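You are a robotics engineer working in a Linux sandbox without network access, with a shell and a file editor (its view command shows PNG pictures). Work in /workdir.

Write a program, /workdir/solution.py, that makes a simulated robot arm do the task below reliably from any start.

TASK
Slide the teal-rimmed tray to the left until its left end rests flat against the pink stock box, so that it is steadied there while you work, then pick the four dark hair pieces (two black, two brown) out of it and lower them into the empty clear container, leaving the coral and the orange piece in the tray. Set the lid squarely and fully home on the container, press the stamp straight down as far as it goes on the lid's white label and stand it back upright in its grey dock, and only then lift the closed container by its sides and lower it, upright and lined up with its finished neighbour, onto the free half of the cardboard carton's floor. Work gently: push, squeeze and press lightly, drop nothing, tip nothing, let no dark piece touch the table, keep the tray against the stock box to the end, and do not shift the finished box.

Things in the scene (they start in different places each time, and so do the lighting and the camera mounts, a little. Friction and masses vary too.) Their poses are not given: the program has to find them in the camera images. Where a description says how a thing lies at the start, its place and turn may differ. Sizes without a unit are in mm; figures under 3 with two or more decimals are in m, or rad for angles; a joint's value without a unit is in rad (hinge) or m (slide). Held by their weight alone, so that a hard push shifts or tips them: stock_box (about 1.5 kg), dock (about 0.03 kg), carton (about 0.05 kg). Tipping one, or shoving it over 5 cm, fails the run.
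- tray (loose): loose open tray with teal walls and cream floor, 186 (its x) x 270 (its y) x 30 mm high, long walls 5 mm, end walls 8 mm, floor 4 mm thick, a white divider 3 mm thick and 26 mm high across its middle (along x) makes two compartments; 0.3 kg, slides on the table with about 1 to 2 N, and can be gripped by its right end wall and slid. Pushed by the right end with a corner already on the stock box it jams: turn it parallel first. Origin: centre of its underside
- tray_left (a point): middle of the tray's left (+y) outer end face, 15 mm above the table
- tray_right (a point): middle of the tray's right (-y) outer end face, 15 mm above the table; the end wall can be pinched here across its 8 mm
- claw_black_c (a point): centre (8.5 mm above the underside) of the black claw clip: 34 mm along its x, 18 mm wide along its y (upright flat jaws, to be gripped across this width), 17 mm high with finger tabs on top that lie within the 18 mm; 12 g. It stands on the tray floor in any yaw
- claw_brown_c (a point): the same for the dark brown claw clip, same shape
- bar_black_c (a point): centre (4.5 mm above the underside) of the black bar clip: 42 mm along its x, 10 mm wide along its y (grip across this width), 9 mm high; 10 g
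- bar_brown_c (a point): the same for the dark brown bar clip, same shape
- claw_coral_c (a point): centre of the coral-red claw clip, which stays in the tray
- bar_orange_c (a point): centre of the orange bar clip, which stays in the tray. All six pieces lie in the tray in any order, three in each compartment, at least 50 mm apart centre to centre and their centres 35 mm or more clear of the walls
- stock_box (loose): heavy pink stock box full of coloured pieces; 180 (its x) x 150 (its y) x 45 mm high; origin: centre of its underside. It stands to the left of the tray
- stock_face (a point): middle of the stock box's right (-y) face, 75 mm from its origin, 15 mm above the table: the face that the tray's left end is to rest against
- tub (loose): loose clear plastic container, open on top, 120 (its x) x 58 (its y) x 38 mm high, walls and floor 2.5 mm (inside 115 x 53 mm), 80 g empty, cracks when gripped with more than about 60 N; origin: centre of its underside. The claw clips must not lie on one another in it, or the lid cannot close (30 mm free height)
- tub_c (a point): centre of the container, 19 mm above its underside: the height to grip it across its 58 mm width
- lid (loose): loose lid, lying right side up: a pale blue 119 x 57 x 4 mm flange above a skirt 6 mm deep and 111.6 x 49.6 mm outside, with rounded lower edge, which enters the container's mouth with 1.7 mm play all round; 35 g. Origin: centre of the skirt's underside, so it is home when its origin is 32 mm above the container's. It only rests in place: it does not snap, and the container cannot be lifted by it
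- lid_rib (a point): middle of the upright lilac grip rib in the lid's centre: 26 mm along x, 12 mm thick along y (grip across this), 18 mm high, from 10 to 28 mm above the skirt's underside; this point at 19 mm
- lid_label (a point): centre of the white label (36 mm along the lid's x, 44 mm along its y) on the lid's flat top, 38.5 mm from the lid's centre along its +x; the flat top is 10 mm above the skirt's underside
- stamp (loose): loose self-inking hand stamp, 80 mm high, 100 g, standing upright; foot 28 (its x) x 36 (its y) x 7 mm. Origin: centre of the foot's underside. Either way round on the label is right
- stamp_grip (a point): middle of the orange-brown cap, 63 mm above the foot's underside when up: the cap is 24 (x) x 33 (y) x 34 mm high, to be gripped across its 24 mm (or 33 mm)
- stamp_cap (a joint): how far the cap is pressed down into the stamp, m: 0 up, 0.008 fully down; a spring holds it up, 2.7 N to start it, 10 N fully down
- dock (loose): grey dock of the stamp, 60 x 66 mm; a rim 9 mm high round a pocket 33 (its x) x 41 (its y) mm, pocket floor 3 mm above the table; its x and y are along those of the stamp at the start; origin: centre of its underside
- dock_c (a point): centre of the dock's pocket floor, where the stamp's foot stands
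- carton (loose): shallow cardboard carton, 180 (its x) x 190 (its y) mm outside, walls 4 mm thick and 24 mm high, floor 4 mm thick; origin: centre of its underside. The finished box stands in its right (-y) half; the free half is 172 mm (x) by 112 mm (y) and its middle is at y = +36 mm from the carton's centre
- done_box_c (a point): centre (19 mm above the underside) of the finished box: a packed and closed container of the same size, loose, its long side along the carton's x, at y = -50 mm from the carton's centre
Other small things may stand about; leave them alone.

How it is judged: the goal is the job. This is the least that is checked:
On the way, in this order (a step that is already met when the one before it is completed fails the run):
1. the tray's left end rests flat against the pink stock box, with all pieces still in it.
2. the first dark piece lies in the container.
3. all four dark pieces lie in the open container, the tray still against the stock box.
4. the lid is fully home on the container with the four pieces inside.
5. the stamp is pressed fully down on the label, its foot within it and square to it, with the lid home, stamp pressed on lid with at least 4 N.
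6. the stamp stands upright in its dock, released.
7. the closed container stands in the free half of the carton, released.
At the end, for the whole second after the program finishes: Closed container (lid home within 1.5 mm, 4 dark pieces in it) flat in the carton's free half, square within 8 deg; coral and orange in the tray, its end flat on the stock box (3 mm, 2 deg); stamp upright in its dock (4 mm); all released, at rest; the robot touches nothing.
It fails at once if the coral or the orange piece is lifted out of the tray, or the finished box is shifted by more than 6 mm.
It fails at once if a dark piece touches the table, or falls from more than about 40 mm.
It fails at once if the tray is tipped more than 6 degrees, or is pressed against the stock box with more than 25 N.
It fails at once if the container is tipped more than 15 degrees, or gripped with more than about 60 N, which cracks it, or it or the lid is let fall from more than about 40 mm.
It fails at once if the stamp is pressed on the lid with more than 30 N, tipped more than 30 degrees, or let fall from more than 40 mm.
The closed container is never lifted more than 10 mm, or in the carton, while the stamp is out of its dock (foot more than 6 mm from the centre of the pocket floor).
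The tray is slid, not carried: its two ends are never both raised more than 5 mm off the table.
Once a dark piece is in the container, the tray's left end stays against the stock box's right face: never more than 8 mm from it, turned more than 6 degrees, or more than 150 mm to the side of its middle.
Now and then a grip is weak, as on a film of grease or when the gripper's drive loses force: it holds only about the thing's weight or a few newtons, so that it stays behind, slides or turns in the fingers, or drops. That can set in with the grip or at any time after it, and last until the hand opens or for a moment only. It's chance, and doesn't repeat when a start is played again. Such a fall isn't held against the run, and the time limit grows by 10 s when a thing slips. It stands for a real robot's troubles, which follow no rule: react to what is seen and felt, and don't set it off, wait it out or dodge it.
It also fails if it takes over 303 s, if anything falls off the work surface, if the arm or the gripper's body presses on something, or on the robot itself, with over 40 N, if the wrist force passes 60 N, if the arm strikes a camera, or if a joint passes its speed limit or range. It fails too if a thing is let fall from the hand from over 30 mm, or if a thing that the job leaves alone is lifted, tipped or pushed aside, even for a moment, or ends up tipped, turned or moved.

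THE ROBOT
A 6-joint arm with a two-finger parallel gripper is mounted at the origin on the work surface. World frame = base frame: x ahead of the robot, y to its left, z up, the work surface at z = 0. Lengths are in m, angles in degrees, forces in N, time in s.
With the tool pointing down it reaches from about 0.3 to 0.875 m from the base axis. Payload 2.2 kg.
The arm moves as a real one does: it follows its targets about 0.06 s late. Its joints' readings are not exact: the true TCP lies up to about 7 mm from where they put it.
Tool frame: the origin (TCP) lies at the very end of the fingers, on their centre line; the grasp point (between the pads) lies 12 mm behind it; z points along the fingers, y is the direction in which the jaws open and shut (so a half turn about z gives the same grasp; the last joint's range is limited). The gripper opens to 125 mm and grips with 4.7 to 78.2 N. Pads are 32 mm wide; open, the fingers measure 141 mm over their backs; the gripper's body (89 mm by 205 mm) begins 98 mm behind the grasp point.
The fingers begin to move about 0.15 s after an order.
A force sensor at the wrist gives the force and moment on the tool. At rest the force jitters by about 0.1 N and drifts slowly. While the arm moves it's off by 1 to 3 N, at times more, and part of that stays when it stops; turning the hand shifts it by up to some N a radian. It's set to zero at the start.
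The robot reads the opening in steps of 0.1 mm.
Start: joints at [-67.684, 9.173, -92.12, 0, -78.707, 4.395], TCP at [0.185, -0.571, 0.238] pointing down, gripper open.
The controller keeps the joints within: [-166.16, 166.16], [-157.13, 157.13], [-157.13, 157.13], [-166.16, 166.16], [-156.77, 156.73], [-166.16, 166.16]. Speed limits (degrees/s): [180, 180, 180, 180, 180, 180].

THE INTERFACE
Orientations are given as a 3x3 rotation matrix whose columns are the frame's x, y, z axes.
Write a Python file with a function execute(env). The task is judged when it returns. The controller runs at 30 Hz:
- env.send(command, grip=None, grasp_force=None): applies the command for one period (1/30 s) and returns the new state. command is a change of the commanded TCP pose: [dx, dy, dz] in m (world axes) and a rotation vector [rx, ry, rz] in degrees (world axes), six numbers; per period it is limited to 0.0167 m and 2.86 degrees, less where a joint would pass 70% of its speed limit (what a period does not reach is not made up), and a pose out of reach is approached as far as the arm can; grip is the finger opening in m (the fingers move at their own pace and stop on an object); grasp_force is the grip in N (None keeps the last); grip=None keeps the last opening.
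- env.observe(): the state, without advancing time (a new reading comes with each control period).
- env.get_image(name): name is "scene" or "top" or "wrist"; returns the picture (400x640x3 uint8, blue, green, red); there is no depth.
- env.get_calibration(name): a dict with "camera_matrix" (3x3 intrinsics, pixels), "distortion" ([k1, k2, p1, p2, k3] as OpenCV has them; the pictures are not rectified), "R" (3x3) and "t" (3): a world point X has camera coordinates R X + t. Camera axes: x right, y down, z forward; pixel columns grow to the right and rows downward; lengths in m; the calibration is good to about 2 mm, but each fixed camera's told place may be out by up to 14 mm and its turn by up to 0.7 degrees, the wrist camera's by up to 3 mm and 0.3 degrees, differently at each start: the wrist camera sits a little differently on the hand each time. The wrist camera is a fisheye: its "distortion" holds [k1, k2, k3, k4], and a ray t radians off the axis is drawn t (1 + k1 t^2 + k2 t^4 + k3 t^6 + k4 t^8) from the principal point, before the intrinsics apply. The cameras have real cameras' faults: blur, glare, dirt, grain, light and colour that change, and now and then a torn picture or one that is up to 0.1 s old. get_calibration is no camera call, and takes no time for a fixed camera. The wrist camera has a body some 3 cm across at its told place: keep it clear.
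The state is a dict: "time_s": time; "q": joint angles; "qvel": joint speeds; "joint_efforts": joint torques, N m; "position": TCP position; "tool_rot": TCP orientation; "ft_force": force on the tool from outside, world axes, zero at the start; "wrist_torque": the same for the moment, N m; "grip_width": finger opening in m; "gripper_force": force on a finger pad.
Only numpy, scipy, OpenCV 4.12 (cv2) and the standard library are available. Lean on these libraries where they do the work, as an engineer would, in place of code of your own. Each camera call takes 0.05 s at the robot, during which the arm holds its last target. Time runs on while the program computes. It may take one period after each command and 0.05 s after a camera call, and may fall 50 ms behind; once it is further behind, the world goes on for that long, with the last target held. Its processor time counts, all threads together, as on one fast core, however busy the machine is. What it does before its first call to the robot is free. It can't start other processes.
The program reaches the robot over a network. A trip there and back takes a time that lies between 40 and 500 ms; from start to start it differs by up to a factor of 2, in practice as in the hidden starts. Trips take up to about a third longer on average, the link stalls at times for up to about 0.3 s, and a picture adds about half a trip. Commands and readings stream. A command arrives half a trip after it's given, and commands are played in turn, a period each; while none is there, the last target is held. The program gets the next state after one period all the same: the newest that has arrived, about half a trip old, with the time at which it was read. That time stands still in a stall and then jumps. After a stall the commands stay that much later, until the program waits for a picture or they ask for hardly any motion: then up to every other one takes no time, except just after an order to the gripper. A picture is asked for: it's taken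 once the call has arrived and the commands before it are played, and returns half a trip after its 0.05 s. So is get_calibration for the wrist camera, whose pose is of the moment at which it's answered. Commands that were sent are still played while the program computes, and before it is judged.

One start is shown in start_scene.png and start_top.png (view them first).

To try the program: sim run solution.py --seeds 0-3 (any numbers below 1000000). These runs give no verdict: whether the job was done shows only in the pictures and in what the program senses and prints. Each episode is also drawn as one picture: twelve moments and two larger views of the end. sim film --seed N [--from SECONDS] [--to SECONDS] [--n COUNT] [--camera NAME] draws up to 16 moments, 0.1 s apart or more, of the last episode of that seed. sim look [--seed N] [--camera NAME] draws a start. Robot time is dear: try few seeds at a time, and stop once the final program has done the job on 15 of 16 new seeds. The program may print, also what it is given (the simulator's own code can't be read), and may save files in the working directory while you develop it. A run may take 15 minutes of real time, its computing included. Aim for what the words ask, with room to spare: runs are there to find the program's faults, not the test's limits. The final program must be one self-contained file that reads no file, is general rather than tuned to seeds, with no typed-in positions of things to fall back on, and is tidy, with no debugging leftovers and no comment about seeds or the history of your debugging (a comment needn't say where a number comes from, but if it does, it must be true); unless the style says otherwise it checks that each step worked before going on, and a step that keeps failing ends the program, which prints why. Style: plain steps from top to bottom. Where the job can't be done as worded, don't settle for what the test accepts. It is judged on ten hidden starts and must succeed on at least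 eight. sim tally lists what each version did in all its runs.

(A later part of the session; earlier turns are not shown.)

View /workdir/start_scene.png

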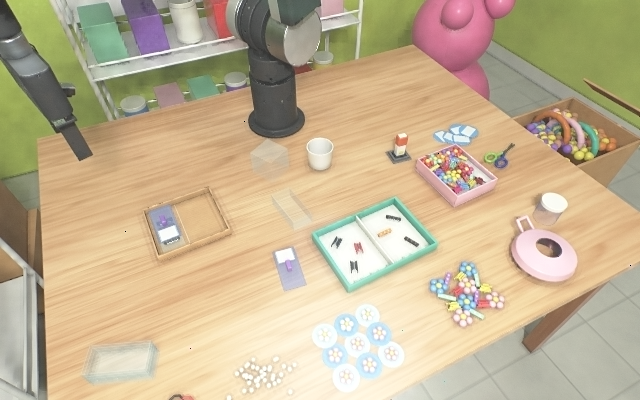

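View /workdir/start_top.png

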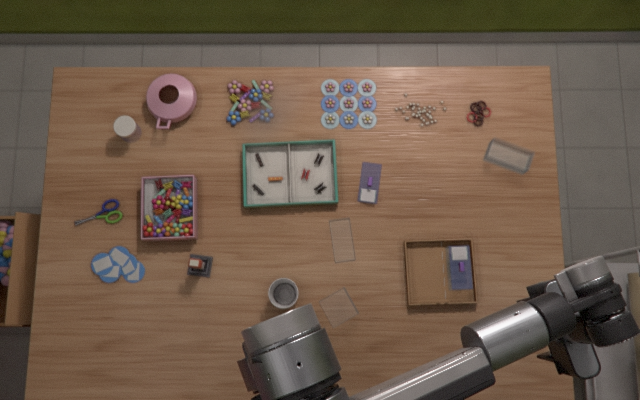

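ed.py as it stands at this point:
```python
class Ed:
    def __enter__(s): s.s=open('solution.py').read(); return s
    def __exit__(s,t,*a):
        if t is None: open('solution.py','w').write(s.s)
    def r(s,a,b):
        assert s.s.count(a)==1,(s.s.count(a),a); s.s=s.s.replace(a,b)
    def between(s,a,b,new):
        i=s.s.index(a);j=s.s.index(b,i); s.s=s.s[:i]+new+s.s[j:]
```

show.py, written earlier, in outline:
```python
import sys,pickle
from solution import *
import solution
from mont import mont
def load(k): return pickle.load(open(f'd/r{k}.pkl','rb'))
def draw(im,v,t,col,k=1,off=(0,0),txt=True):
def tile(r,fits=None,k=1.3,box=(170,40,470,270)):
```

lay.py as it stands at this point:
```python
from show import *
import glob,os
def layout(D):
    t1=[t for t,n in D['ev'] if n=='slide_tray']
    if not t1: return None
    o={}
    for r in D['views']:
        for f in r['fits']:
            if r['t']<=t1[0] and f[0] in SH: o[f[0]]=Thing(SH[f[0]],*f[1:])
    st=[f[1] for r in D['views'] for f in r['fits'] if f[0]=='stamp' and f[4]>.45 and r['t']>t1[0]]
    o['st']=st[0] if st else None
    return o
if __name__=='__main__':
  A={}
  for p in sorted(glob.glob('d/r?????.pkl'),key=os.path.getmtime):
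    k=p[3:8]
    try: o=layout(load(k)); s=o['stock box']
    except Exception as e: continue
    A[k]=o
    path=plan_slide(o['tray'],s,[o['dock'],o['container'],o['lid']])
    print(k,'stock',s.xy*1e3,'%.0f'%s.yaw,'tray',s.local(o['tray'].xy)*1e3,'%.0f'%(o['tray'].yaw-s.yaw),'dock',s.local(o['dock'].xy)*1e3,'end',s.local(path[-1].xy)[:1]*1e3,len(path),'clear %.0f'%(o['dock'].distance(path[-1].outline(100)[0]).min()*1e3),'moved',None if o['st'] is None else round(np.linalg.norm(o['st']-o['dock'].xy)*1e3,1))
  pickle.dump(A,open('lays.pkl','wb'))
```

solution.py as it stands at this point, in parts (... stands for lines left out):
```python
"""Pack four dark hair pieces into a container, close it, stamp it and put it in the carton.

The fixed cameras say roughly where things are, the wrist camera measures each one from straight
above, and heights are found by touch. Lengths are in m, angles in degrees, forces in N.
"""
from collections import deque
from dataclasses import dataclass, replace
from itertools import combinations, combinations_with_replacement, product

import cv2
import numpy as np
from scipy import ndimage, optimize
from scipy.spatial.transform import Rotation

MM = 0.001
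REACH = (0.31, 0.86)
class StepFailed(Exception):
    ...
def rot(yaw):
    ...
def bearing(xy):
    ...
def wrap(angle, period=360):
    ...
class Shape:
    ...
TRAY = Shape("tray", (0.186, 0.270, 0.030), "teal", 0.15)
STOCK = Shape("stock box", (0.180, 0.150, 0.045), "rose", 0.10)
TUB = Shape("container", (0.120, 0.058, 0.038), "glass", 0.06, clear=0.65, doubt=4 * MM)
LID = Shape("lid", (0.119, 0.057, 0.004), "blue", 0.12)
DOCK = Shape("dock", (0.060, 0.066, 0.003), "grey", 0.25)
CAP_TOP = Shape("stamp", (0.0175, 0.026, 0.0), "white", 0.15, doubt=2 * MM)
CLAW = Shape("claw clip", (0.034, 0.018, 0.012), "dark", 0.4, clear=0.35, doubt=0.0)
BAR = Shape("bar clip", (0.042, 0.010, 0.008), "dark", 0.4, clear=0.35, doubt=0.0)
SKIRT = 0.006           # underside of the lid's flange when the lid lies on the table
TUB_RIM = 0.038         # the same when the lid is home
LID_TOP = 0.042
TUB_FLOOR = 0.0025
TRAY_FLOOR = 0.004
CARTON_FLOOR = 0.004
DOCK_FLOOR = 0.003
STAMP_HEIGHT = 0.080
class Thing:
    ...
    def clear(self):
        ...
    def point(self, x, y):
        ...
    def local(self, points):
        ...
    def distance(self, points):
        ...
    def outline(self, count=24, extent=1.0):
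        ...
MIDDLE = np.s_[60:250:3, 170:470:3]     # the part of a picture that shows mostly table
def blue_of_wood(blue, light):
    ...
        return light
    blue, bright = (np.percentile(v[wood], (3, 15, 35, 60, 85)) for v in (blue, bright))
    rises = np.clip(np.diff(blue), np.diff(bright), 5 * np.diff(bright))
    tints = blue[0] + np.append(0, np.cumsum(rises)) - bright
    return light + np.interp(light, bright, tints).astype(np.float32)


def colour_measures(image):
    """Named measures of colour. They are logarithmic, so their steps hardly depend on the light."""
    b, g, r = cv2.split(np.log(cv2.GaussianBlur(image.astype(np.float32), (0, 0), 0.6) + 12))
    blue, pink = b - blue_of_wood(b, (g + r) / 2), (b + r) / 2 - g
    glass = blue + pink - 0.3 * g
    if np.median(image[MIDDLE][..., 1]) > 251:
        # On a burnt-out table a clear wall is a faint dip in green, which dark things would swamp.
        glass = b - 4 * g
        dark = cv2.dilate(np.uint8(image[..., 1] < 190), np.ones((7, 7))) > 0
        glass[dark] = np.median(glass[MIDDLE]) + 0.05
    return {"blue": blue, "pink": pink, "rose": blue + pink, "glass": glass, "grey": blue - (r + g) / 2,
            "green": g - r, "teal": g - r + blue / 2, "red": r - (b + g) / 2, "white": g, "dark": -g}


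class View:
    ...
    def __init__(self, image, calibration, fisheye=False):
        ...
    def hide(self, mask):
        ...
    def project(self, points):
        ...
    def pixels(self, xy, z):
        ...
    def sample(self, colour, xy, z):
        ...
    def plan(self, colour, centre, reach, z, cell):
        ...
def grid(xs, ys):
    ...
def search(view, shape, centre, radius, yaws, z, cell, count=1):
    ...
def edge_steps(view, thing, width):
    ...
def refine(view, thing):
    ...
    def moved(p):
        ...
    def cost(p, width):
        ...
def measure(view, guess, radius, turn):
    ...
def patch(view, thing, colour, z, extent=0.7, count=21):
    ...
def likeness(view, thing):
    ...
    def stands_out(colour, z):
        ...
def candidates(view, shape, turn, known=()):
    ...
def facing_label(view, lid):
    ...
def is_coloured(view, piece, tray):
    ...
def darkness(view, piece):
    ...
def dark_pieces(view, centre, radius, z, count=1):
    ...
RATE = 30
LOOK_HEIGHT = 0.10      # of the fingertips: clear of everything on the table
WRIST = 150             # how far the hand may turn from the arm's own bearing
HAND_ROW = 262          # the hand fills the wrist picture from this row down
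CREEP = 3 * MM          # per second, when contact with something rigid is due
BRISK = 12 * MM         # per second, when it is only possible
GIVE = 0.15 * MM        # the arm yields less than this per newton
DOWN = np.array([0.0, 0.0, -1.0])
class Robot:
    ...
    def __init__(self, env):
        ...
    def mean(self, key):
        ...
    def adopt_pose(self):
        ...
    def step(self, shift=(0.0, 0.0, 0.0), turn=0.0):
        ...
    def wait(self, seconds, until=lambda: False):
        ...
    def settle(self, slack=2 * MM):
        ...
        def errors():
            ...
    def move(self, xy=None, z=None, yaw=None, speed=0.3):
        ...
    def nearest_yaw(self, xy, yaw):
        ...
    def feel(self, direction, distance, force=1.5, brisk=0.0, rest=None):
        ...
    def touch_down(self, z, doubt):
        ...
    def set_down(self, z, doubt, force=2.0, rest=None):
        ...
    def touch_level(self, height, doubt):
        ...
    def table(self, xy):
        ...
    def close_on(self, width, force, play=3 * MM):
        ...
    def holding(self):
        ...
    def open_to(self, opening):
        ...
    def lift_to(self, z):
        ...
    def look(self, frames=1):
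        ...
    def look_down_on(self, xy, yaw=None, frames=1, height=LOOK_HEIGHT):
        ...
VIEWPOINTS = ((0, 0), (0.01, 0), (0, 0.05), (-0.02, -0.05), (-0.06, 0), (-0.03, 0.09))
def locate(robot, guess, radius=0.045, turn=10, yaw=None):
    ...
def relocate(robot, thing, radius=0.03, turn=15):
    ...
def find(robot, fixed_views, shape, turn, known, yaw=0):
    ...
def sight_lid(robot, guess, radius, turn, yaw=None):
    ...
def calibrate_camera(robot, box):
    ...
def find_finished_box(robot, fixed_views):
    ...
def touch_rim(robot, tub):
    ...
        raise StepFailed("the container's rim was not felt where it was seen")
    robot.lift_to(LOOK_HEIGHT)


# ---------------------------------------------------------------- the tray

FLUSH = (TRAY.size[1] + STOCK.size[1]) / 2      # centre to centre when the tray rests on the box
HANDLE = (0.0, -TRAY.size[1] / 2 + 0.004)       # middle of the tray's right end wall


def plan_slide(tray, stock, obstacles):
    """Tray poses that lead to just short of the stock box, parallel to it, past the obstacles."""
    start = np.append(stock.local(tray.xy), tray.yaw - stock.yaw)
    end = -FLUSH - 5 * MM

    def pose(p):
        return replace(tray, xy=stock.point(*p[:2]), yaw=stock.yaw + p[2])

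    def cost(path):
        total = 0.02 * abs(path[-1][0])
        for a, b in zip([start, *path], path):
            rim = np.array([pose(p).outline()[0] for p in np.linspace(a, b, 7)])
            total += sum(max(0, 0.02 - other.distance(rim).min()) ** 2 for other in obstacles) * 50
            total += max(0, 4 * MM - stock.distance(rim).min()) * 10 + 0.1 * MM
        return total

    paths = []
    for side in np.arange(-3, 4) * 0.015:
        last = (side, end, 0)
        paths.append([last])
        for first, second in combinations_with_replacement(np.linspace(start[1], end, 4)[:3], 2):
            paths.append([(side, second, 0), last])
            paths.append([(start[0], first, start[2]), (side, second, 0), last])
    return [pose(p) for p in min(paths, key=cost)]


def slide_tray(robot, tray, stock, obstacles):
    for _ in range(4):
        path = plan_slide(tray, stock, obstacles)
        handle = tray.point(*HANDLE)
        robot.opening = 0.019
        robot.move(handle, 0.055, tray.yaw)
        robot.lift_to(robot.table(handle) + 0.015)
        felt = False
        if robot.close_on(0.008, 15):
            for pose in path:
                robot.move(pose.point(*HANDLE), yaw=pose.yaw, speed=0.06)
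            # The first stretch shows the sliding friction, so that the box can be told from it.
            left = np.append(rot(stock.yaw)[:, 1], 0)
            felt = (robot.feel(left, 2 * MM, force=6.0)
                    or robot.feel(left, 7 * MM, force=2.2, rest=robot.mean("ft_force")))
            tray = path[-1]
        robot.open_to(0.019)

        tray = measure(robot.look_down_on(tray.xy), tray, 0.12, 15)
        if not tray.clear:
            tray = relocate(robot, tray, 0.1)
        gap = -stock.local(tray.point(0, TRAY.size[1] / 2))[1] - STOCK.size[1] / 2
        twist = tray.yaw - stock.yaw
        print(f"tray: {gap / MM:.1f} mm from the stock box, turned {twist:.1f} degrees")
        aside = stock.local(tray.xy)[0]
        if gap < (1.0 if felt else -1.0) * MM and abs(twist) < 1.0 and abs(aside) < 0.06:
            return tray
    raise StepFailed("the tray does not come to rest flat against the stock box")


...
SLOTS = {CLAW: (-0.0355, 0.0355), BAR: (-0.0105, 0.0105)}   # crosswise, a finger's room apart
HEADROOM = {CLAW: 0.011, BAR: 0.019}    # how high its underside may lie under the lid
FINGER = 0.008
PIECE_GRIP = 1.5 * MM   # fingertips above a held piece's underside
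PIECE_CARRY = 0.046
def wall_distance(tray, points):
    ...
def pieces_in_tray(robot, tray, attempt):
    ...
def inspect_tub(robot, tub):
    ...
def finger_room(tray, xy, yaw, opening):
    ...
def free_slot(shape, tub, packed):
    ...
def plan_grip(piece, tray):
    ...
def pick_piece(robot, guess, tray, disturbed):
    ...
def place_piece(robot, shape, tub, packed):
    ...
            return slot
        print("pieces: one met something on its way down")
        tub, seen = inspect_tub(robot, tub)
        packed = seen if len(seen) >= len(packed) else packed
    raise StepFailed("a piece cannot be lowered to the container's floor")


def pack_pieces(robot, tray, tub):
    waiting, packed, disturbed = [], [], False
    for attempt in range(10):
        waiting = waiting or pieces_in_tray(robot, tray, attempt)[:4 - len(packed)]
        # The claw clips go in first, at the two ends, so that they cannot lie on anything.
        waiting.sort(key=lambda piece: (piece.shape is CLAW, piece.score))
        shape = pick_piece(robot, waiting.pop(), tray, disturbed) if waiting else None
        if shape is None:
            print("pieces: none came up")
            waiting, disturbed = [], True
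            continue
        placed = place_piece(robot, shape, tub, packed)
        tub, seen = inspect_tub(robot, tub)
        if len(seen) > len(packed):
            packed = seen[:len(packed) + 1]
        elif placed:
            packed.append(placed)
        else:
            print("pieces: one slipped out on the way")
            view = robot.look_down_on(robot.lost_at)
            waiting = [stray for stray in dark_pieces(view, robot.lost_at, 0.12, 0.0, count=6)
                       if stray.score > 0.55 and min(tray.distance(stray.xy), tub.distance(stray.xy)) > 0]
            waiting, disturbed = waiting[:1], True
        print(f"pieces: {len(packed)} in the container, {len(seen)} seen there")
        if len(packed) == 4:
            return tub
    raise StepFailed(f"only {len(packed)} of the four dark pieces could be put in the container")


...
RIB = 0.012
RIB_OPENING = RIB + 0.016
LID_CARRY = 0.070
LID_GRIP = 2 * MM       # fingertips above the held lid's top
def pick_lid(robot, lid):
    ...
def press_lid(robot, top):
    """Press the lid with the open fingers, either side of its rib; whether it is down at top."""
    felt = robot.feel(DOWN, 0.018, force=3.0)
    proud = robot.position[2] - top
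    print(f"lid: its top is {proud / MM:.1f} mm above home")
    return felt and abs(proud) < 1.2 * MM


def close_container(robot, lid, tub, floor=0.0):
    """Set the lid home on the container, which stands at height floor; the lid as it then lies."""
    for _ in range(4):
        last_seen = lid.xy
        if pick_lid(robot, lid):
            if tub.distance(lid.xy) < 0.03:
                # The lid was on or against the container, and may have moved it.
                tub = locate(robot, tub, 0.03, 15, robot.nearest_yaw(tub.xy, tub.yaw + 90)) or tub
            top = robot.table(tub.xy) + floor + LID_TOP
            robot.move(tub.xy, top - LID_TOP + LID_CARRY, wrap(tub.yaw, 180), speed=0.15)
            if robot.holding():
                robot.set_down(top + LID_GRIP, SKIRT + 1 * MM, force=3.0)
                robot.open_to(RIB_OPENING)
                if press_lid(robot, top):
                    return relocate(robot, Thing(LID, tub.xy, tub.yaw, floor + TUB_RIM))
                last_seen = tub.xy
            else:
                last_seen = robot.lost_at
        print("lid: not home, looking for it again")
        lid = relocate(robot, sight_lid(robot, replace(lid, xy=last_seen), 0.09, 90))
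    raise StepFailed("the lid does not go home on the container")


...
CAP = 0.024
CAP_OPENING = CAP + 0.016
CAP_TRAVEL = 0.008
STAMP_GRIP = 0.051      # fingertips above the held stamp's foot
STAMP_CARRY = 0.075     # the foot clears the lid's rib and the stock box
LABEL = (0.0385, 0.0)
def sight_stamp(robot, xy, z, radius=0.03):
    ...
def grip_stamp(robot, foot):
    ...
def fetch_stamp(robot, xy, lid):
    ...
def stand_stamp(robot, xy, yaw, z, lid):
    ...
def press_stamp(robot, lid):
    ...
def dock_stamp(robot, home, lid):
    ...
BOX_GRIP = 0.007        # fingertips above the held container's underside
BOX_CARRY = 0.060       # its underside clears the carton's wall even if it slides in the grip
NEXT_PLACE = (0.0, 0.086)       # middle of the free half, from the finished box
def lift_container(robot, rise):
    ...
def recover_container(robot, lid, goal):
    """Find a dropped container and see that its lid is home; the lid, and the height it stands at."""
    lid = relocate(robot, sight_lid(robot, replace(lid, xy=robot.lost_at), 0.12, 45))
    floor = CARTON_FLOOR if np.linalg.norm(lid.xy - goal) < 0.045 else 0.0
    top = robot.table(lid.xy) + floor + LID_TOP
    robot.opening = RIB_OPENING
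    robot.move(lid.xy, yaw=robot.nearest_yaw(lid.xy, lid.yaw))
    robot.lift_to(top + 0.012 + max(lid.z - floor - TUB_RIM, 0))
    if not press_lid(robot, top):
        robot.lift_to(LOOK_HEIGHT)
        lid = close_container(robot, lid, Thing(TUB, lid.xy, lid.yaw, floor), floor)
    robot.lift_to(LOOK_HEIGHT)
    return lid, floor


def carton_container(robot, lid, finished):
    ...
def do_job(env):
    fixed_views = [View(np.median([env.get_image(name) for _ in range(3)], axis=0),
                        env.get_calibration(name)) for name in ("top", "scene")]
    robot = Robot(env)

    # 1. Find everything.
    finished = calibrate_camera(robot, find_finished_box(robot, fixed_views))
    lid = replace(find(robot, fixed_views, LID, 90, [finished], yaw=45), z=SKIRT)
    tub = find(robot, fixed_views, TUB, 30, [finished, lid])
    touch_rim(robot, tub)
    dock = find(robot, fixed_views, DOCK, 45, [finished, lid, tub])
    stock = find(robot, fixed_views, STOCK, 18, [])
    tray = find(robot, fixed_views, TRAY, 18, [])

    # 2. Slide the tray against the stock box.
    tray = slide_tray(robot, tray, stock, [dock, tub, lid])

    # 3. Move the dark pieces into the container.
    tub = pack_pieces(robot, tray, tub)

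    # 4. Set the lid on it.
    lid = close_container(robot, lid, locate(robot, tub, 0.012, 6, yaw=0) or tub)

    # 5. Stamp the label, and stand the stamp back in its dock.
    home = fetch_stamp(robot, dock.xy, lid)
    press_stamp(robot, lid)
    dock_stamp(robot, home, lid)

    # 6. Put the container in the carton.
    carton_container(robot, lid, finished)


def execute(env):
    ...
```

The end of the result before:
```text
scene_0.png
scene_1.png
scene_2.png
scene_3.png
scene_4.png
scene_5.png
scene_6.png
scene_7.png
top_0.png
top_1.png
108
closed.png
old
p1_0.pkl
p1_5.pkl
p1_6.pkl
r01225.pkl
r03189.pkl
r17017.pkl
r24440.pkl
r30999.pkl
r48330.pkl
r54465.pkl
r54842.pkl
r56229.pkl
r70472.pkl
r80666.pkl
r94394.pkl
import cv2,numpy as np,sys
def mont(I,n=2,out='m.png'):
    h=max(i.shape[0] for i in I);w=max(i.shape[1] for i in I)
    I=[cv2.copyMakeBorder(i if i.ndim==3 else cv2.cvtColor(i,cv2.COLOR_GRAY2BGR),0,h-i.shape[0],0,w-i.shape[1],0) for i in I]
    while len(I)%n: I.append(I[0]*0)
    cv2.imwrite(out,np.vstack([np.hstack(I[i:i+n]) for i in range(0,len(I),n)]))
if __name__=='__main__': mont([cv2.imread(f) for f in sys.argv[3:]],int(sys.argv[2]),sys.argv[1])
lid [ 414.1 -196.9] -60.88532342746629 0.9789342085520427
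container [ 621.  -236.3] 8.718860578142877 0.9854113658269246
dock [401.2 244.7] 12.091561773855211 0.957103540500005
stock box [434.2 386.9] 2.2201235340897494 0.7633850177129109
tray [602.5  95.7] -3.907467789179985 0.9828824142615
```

```bash
cd /workdir && python3 - <<'E'
from ed import Ed
with Ed() as e:
    e.r('''# middle of the tray's right end wall
''','''# middle of the tray's right end wall
MOST_ASIDE = 0.14       # how far off the box's middle the tray may rest when something is in its way
''')
    e.between('    def cost(path):\n        total = 0.02','def slide_tray','''    @cache
    def room(a, b):
        """The tray's least distance from the obstacles, and from the stock box, from a to b."""
        rim = np.array([pose(p).outline()[0] for p in np.linspace(a, b, 12)])
        return min(other.distance(rim).min() for other in obstacles), stock.distance(rim).min()

    def least_room(path):
        return np.min([room(a, b) for a, b in zip([start, *path], path)], axis=0)

    def cost(path):
        """Room counts most, then a broad contact with the box, then a direct way."""
        (beside, ahead), side = least_room(path), path[-1][0]
        return (20 * max(0, 0.02 - beside) ** 2 + 10 * max(0, 4 * MM - ahead)
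                + 0.02 * max(0, abs(side) - 0.03) + 0.005 * abs(side - start[0]) + 0.1 * MM * len(path))

    paths = []
    for side in np.linspace(-MOST_ASIDE, MOST_ASIDE, 29):
        last = (side, end, 0)
        paths.append([last])
        for first, second in combinations_with_replacement(np.linspace(start[1], end, 4)[:3], 2):
            paths.append([(side, second, 0), last])
            paths.append([(start[0], first, start[2]), (side, second, 0), last])
    best = min(paths, key=cost)
    if least_room(best)[0] < 0:
        raise StepFailed("there is no free way for the tray to the stock box")
    return [pose(p) for p in best]


''')
    e.r("start = np.append(stock.local(tray.xy), tray.yaw - stock.yaw)","start = (*stock.local(tray.xy), tray.yaw - stock.yaw)")
    e.r("abs(aside) < 0.06:","abs(aside) < MOST_ASIDE + 5 * MM:")
    e.r("from itertools","from functools import cache\nfrom itertools")
E
python3 --version; python3 lay.py; cat > sv.py <<'E'
from show import *
import glob,os,time
D=load('48330');cal=D['views'][0]['cal']
if not os.path.exists('sv.pkl'):
    A={}
    for p in glob.glob('L/top_*.png'):
        v=View(cv2.imread(p),cal)
        s=candidates(v,STOCK,18)[0];t=candidates(v,TRAY,18)[0];l=candidates(v,LID,90)[:2]
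        u=candidates(v,TUB,30,l+[s,t])[:1];d=candidates(v,DOCK,45,l+[s,t])[:1]
        A[int(p[6:-4])]=(s,t,d+u+l)
    pickle.dump(A,open('sv.pkl','wb'))
A=pickle.load(open('sv.pkl','rb'))
for k in sorted(A):
    s,t,o=A[k];t0=time.time()
    try: path=plan_slide(t,s,o); side=s.local(path[-1].xy)[0]*1e3; c=min(x.distance(p.outline(80)[0]).min() for x in o for p in path)*1e3
    except StepFailed: side=999;c=-1;path=[]
    if abs(side)>31 or c<17: print(k,'stock',s.xy*1e3,'tray',s.local(t.xy)*1e3,'%.0f'%(t.yaw-s.yaw),'dock',s.local(o[0].xy)*1e3,'side %.0f clear %.0f n %d  %.2fs'%(side,c,len(path),time.time()-t0))
print(np.percentile([A[k][0].xy[0] for k in A],[0,5,95,100])*1e3,np.percentile([A[k][1].xy[0] for k in A],[0,5,95,100])*1e3)
E
python3 sv.py
```

```text
Python 3.13.15
01225 stock [490.4 399.6] -1 tray [  18.5 -246.4] 3 dock [-185.7  -50.6] end [20.] 1 clear 57 moved 0.3
24440 stock [485.7 396.9] -4 tray [ 178.  -289.9] 9 dock [-117.2 -185. ] end [140.] 1 clear 93 moved 1.9
30999 stock [592.9 322. ] 2 tray [  37.4 -307. ] -2 dock [-169.   -32.7] end [30.] 1 clear 63 moved 0.5
17017 stock [579.8 383. ] 4 tray [-142.2 -244.4] -2 dock [-172.9  -25.5] end [-30.] 1 clear 25 moved 0.3
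54842 stock [558.7 380.1] -3 tray [  -6.3 -260.5] 2 dock [-187.  -107.3] end [-10.] 1 clear 53 moved 0.7
94394 stock [479.1 408. ] 1 tray [  -3.9 -358. ] 0 dock [-139.9 -160.9] end [30.] 1 clear 32 moved 0.3
80666 stock [523.5 363.8] 0 tray [ -59.1 -282.3] -3 dock [-200.4  -36.7] end [-30.] 1 clear 33 moved 0.0
54465 stock [564.3 396.3] 3 tray [ -73.6 -255.8] 3 dock [-221.4  -62.4] end [-30.] 1 clear 60 moved 0.5
03189 stock [531.8 302.6] 1 tray [  23.7 -293.1] -3 dock [-168.2  -65.7] end [20.] 1 clear 50 moved 1.4
56229 stock [503.5 350.6] -2 tray [  46.2 -262.5] 2 dock [-185.4  -40.6] end [30.] 1 clear 61 moved 0.9
70472 stock [591.2 367.1] 1 tray [ -31.5 -295. ] -3 dock [-238.7  -96.7] end [-30.] 1 clear 71 moved None
48330 stock [434.2 386.9] 2 tray [ 156.9 -297.5] -6 dock [ -38.5 -140.8] end [110.] 1 clear 18 moved None
[499.5 517.  638.5 643.9] [486.3 513.4 667.  688. ]
```

```bash
cd /workdir && python3 - <<'E'
from show import *
A=pickle.load(open('sv.pkl','rb'));print(len(A),sorted(A)[:5],sorted(A)[-5:])
print(np.percentile([s.local(t.xy)*1e3 for s,t,o in A.values()],[0,5,50,95,100],axis=0))
print(np.percentile([s.local(o[0].xy)*1e3 for s,t,o in A.values()],[0,5,50,95,100],axis=0))
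o=pickle.load(open('lays.pkl','rb'))['24440'];s=o['stock box']
for k,t in o.items():
    if k!='st': print(k,s.local(t.xy)*1e3,t.yaw-s.yaw,t.score,t.distance(o['tray'].outline()[0]).min())
mont([cv2.resize(cv2.imread(f'pics/film_{48 if i<308 else 56}_{i}.png')[675:,600:],None,fx=.8,fy=.8,interpolation=cv2.INTER_AREA) for i in range(300,316)],4)
E
```

View /workdir/m.png

```text
40 [0, 1, 2, 3, 4] [35, 36, 37, 38, 39]
[[-125.7 -384.3]
 [ -96.2 -371.4]
 [  10.3 -273.9]
 [ 105.4 -244.2]
 [ 159.6 -239.2]]
[[-279.3 -133.1]
 [-265.  -118.3]
 [-191.   -65.2]
 [-161.7  -32.1]
 [-146.1  -28.9]]
lid [  16.2 -452.7] 92.67081821762447 0.9405172069867451 0.05276141061511938
container [ 188.9 -549.5] 5.248119965936954 0.9475982288519541 0.0898218390514411
dock [-117.2 -185. ] 25.09205437923325 0.9649251103401184 0.11826821380289818
stock box [0. 0.] 0.0 0.963881740444585 0.07967012803826022
tray [ 178.  -289.9] 8.915832784999942 0.9846490944425265 -5.551115123125783e-17
```

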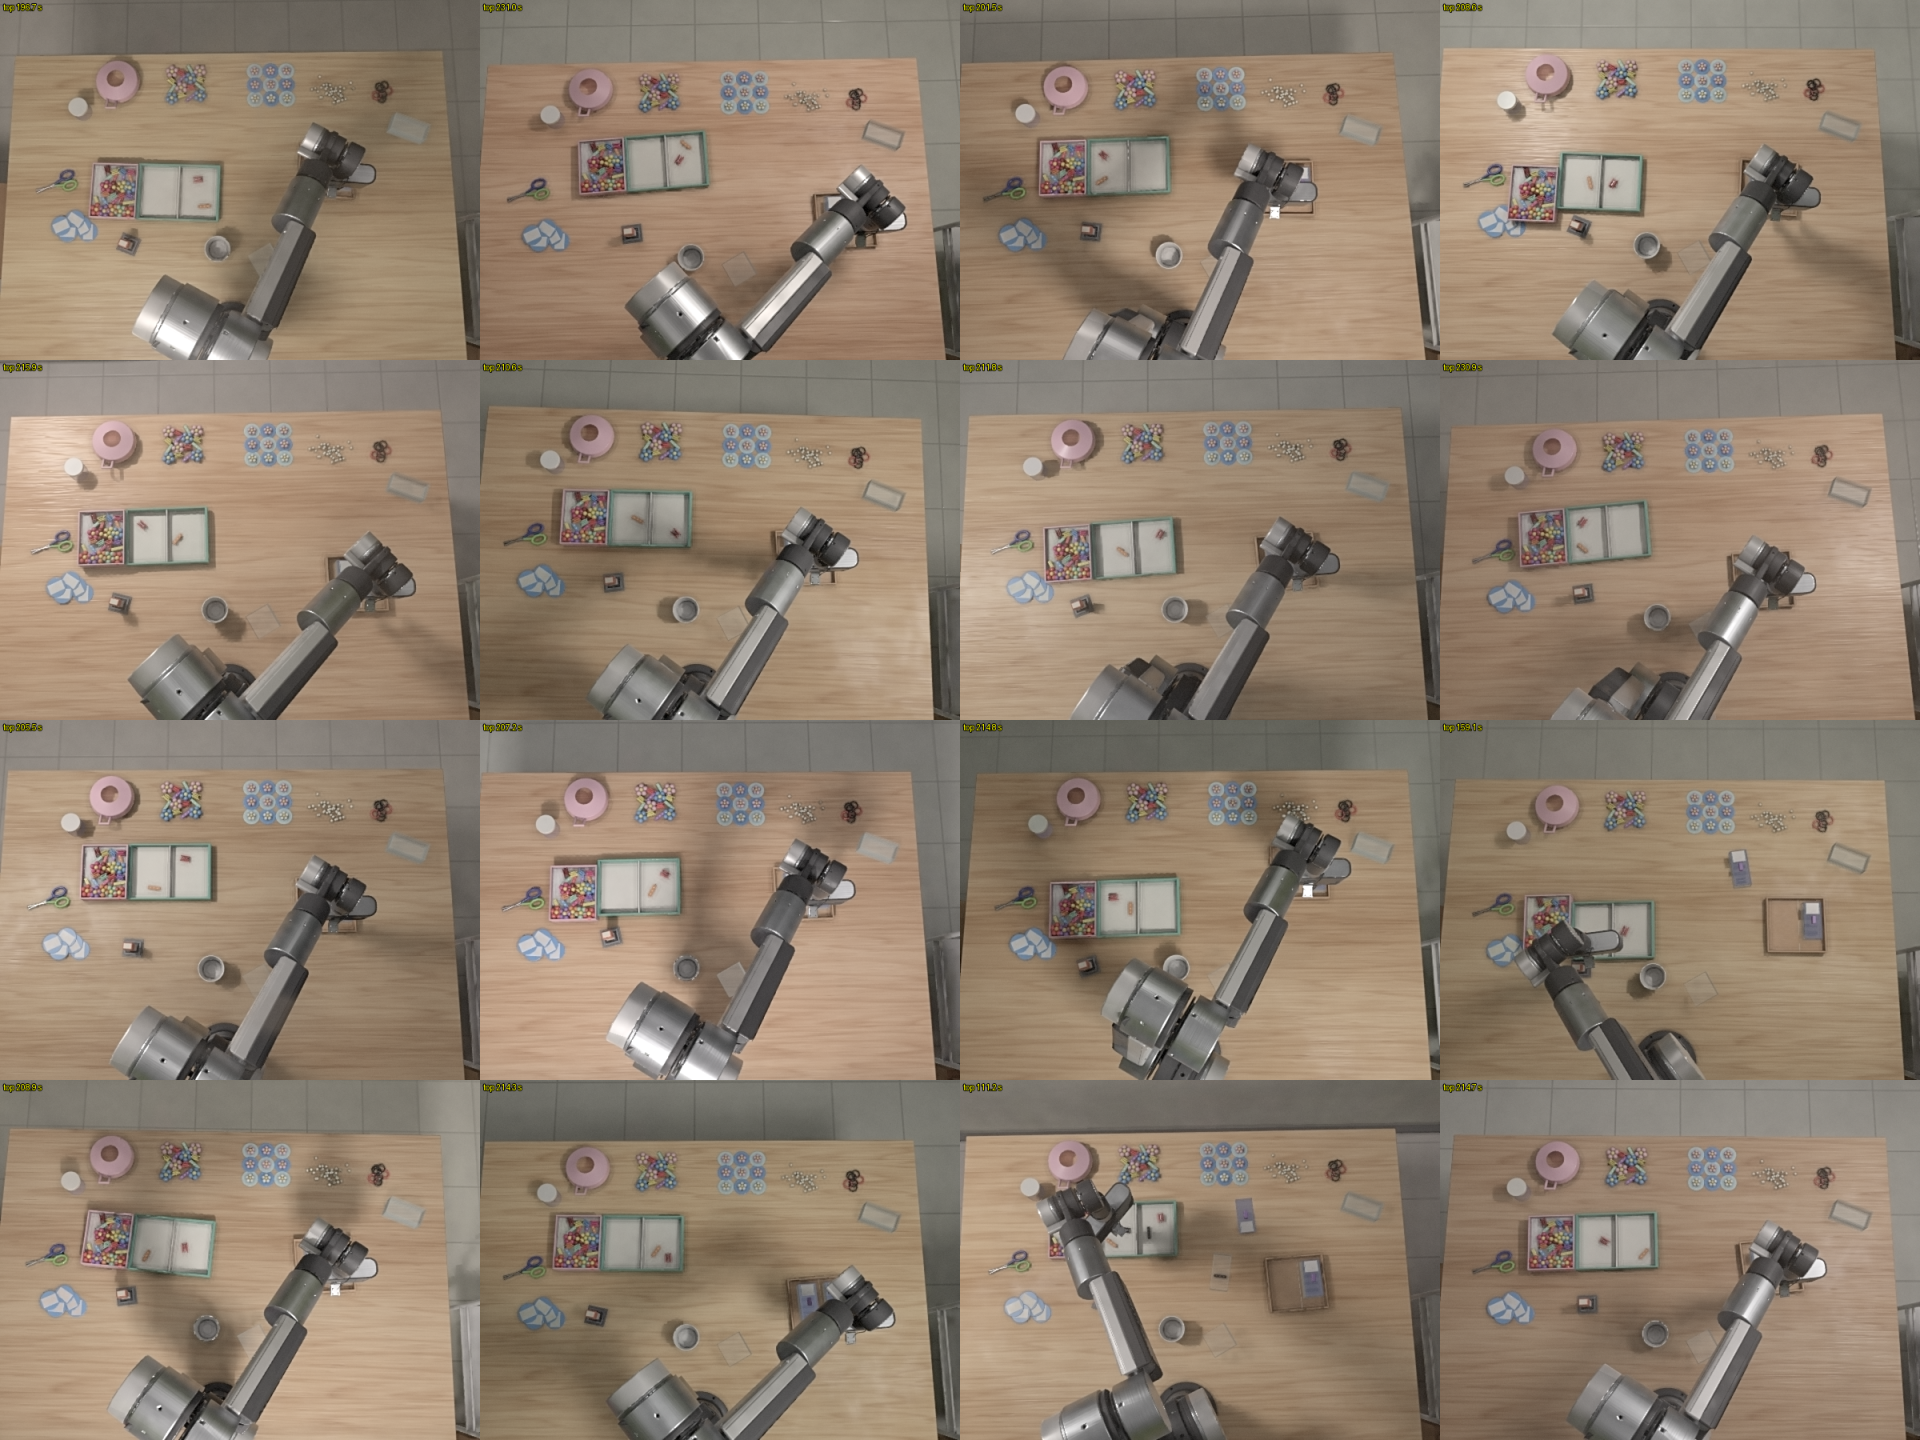

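```bash
cd /workdir && python3 - <<'E'
from ed import Ed
with Ed() as e:
    e.between('    @cache','def slide_tray','''    @cache
    def room(a, b):
        """The tray's least distances from the stock box and each obstacle, going from a to b."""
        rim = np.array([pose(p).outline()[0] for p in np.linspace(a, b, 12)])
        return [other.distance(rim).min() for other in (stock, *obstacles)]

    def least_room(path):
        return np.min([room(a, b) for a, b in zip([start, *path], path)], axis=0)

    def cost(path):
        """Room counts most, then a broad contact with the box, then a direct way."""
        rooms, side = least_room(path), path[-1][0]
        return (10 * max(0, 4 * MM - rooms[0]) + 20 * np.sum(np.maximum(0, 0.02 - rooms[1:]) ** 2)
                + 0.25 * side ** 2 + 0.01 * abs(side - start[0]) + 0.1 * MM * len(path))

    paths = []
    for side in np.linspace(-MOST_ASIDE, MOST_ASIDE, 29):
        last = (side, end, 0)
        paths += [[last], [(start[0], end - 5 * MM, 0), last]]
        for first, second in combinations_with_replacement(np.linspace(start[1], end, 4)[:3], 2):
            paths.append([(side, second, 0), last])
            paths.append([(start[0], first, start[2]), (side, second, 0), last])
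    best = min(paths, key=cost)
    if least_room(best)[1:].min() < 0:
        raise StepFailed("there is no free way for the tray to the stock box")
    return [pose(p) for p in best]


''')
E
python3 lay.py
for i in $(seq 1000 1049); do p=$(sim look --seed $i --camera top | sed 's/picture: //'); cp $p L/top_$i.png; done; rm sv.pkl; python3 sv.py
```

```bash
cd /workdir && ls d/old; python3 - <<'E'
from ed import Ed
with Ed() as e:
    e.r('''def colour_measures(image):
    """Named measures of colour. They are logarithmic, so their steps hardly depend on the light."""
    b, g, r = cv2.split(np.log(cv2.GaussianBlur(image.astype(np.float32), (0, 0), 0.6) + 12))
''','''def veil(image):
    """The haze that glare lays over burnt-out parts, where nothing nearby is dark any more."""
    least = np.uint8(cv2.min(cv2.min(image[..., 0], image[..., 1]), image[..., 2]))
    darkest = cv2.blur(np.float32(cv2.erode(least, np.ones((61, 61)))), (41, 41))
    burnt = np.minimum(3 * cv2.blur(np.float32(least > 240), (61, 61)), 1)
    return burnt * np.clip(darkest - 60, 0, 190)


def colour_measures(image):
    """Named measures of colour. They are logarithmic, so their steps hardly depend on the light."""
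    image = cv2.GaussianBlur(image.astype(np.float32), (0, 0), 0.6)
    b, g, r = cv2.split(np.log(image + 12))
    clear_b, clear_g, clear_r = cv2.split(np.log(image + 12 - veil(image)[..., None]))
''')
    e.r('''"green": g - r, "teal": g - r + blue / 2, "red": r - (b + g) / 2, "white": g, "dark": -g}''','''"green": g - r, "teal": g - r + blue / 2, "white": g,
            "red": clear_r - (clear_b + clear_g) / 2, "dark": -clear_g}''')
E
cat > gl.py <<'E'
from show import *
import glob
from multiprocessing import Pool
cv2.setNumThreads(1)
new=solution.veil
def det(v,tray):
    floor=np.median(patch(v,tray,'green',TRAY_FLOOR));out=[]
    for p in dark_pieces(v,tray.xy,.15,TRAY_FLOOR,10):
        if tray.distance(p.xy)>-.009 or np.median(patch(v,p,'green',.012))>=floor+.08: continue
        p=replace(p,score=p.score-.25*(wall_distance(tray,p.xy)<.02))
        if p.clear: out.append((p,is_coloured(v,p,tray)))
    return out
def run(p):
    D=pickle.load(open(p,'rb'));ev=dict((n,t) for t,n in D['ev'][::-1]);S=p+'\n'
    if 'pack_pieces' not in ev: return ''
    tray=[Thing(TRAY,*f[1:]) for r in D['views'] for f in r['fits'] if f[0]=='tray'][-1]
    tub=None
    for r in D['views']:
        for f in r['fits']:
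            if f[0]=='container' and (f[4]>.65 or tub is None): tub=Thing(TUB,*f[1:])
        if r['fish'] and ev['pack_pieces']-.1<r['t']<ev.get('close_container',999):
            res=[]
            for f in (lambda i:np.zeros(i.shape[:2],np.float32),new):
                solution.veil=f;v=mk(D,r)
                if tray.distance(v.centre[:2])<0:
                    res.append(sorted((tuple(int(x) for x in tray.local(q.xy)*1e3),q.shape.name[0]+('*' if c else ''),round(float(q.score),2)) for q,c in det(v,tray)))
                else:
                    res.append(sorted((int(tub.local(q.xy)[0]*1e3),'T'+q.shape.name[0],round(float(q.score),2)) for q in dark_pieces(v,tub.xy,.06,TUB_FLOOR,5) if tub.distance(q.xy)<-.004 and q.score>.45))
            a,b=([x[1] for x in q if '*' not in x[1]] for q in res)
            if a!=b: S+='  %.1f old %s\n        new %s\n'%(r['t'],*res)
    return S
if __name__=='__main__':
    for s in Pool(4).map(run,glob.glob('d/r?????.pkl')+glob.glob('d/old/r*.pkl')): print(s,end='')
E
python3 gl.py
```

```text
01225 stock [490.4 399.6] -1 tray [  18.5 -246.4] 3 dock [-185.7  -50.6] end [10.] 1 clear 49 moved 0.3
24440 stock [485.7 396.9] -4 tray [ 178.  -289.9] 9 dock [-117.2 -185. ] end [40.] 2 clear 18 moved 1.9
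30999 stock [592.9 322. ] 2 tray [  37.4 -307. ] -2 dock [-169.   -32.7] end [20.] 1 clear 54 moved 0.5
17017 stock [579.8 383. ] 4 tray [-142.2 -244.4] -2 dock [-172.9  -25.5] end [-20.] 1 clear 26 moved 0.3
54842 stock [558.7 380.1] -3 tray [  -6.3 -260.5] 2 dock [-187.  -107.3] end [-10.] 1 clear 53 moved 0.7
94394 stock [479.1 408. ] 1 tray [  -3.9 -358. ] 0 dock [-139.9 -160.9] end [20.] 2 clear 24 moved 0.3
80666 stock [523.5 363.8] 0 tray [ -59.1 -282.3] -3 dock [-200.4  -36.7] end [-20.] 1 clear 41 moved 0.0
54465 stock [564.3 396.3] 3 tray [ -73.6 -255.8] 3 dock [-221.4  -62.4] end [-20.] 1 clear 69 moved 0.5
03189 stock [531.8 302.6] 1 tray [  23.7 -293.1] -3 dock [-168.2  -65.7] end [20.] 1 clear 50 moved 1.4
56229 stock [503.5 350.6] -2 tray [  46.2 -262.5] 2 dock [-185.4  -40.6] end [20.] 1 clear 54 moved 0.9
70472 stock [591.2 367.1] 1 tray [ -31.5 -295. ] -3 dock [-238.7  -96.7] end [-20.] 1 clear 80 moved None
48330 stock [434.2 386.9] 2 tray [ 156.9 -297.5] -6 dock [ -38.5 -140.8] end [110.] 1 clear 18 moved None
1029 stock [451.2 446.5] tray [ 132.7 -269.5] 3 dock [ -53.2 -152.9] side 100 clear 23 n 1  0.39s
1036 stock [472.9 423.8] tray [  93.  -399.5] 9 dock [  -8.  -173.6] side 140 clear 16 n 2  0.43s
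1048 stock [543.1 421.1] tray [ 110.3 -287.4] -3 dock [ -50.  -146.8] side 100 clear 17 n 1  0.42s
[451.2 495.5 642.3 680. ] [483.9 501.9 664.3 688. ]
```

```text
r06779.pkl
r10384.pkl
r15475.pkl
r16607.pkl
r21662.pkl
r28735.pkl
r43177.pkl
r53481.pkl
r53964.pkl
r64948.pkl
r68793.pkl
r86670.pkl
d/r56229.pkl
  58.6 old [((-41, 62), 'b', 0.81), ((0, 37), 'c', 0.74), ((1, -27), 'b', 0.86), ((28, -76), 'c*', 0.53), ((36, 87), 'c', 0.6)]
        new [((-41, 61), 'b', 0.82), ((1, -27), 'b', 0.92), ((1, 36), 'c', 0.74), ((28, -76), 'c*', 0.6), ((36, 87), 'c', 0.6)]
  83.2 old [((-39, 62), 'b', 0.56), ((40, 87), 'c', 0.62)]
        new [((-39, 62), 'b', 0.7), ((3, -25), 'b', 0.57), ((41, 87), 'c', 0.67)]
d/r94394.pkl
d/r24440.pkl
d/r03189.pkl
d/r48330.pkl
d/r54842.pkl
d/r70472.pkl
  54.5 old [((-39, -85), 'b', 0.62)]
        new [((-39, -85), 'b', 0.75), ((-11, -40), 'b', 0.56), ((40, -80), 'c*', 0.37)]
  55.6 old [((-39, -86), 'b', 0.42)]
        new [((-39, -86), 'b', 0.61), ((-11, -40), 'b', 0.51), ((41, -80), 'c*', 0.43)]
  57.7 old [((-40, -86), 'b', 0.5), ((40, -81), 'c*', 0.4)]
        new [((-39, -86), 'b', 0.71), ((-12, -42), 'b', 0.44), ((40, -81), 'c*', 0.51)]
  78.4 old []
        new [((-11, -40), 'b', 0.45), ((39, -80), 'c*', 0.36), ((45, 88), 'c', 0.37)]
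  80.8 old []
        new [((-11, -41), 'b', 0.46), ((40, -81), 'c*', 0.46)]
  88.7 old []
        new [((-10, -39), 'b', 0.57)]
  90.8 old []
        new [((-12, -41), 'b', 0.46), ((39, -81), 'c*', 0.46)]
  98.7 old []
        new [((-10, -39), 'b', 0.59)]
  100.7 old [((39, -82), 'c*', 0.37)]
        new [((-12, -41), 'b', 0.47), ((41, -81), 'c*', 0.49)]
d/r17017.pkl
d/r30999.pkl
d/r80666.pkl
d/r01225.pkl
d/r54465.pkl
d/old/r15475.pkl
d/old/r53964.pkl
d/old/r86670.pkl
d/old/r64948.pkl
d/old/r68793.pkl
d/old/r43177.pkl
  71.5 old [((2, 28), 'c*', 0.55), ((39, -84), 'c', 0.7), ((53, 65), 'c', 0.63)]
        new [((2, 28), 'c*', 0.59), ((39, -84), 'c', 0.7), ((52, 67), 'b', 0.65)]
d/old/r53481.pkl
d/old/r06779.pkl
  111.0 old [((-51, -78), 'b', 0.74)]
        new [((-51, -78), 'b', 0.83), ((-6, 40), 'c*', 0.47), ((13, -71), 'c', 0.38)]
d/old/r28735.pkl
d/old/r21662.pkl
d/old/r10384.pkl
d/old/r16607.pkl
```

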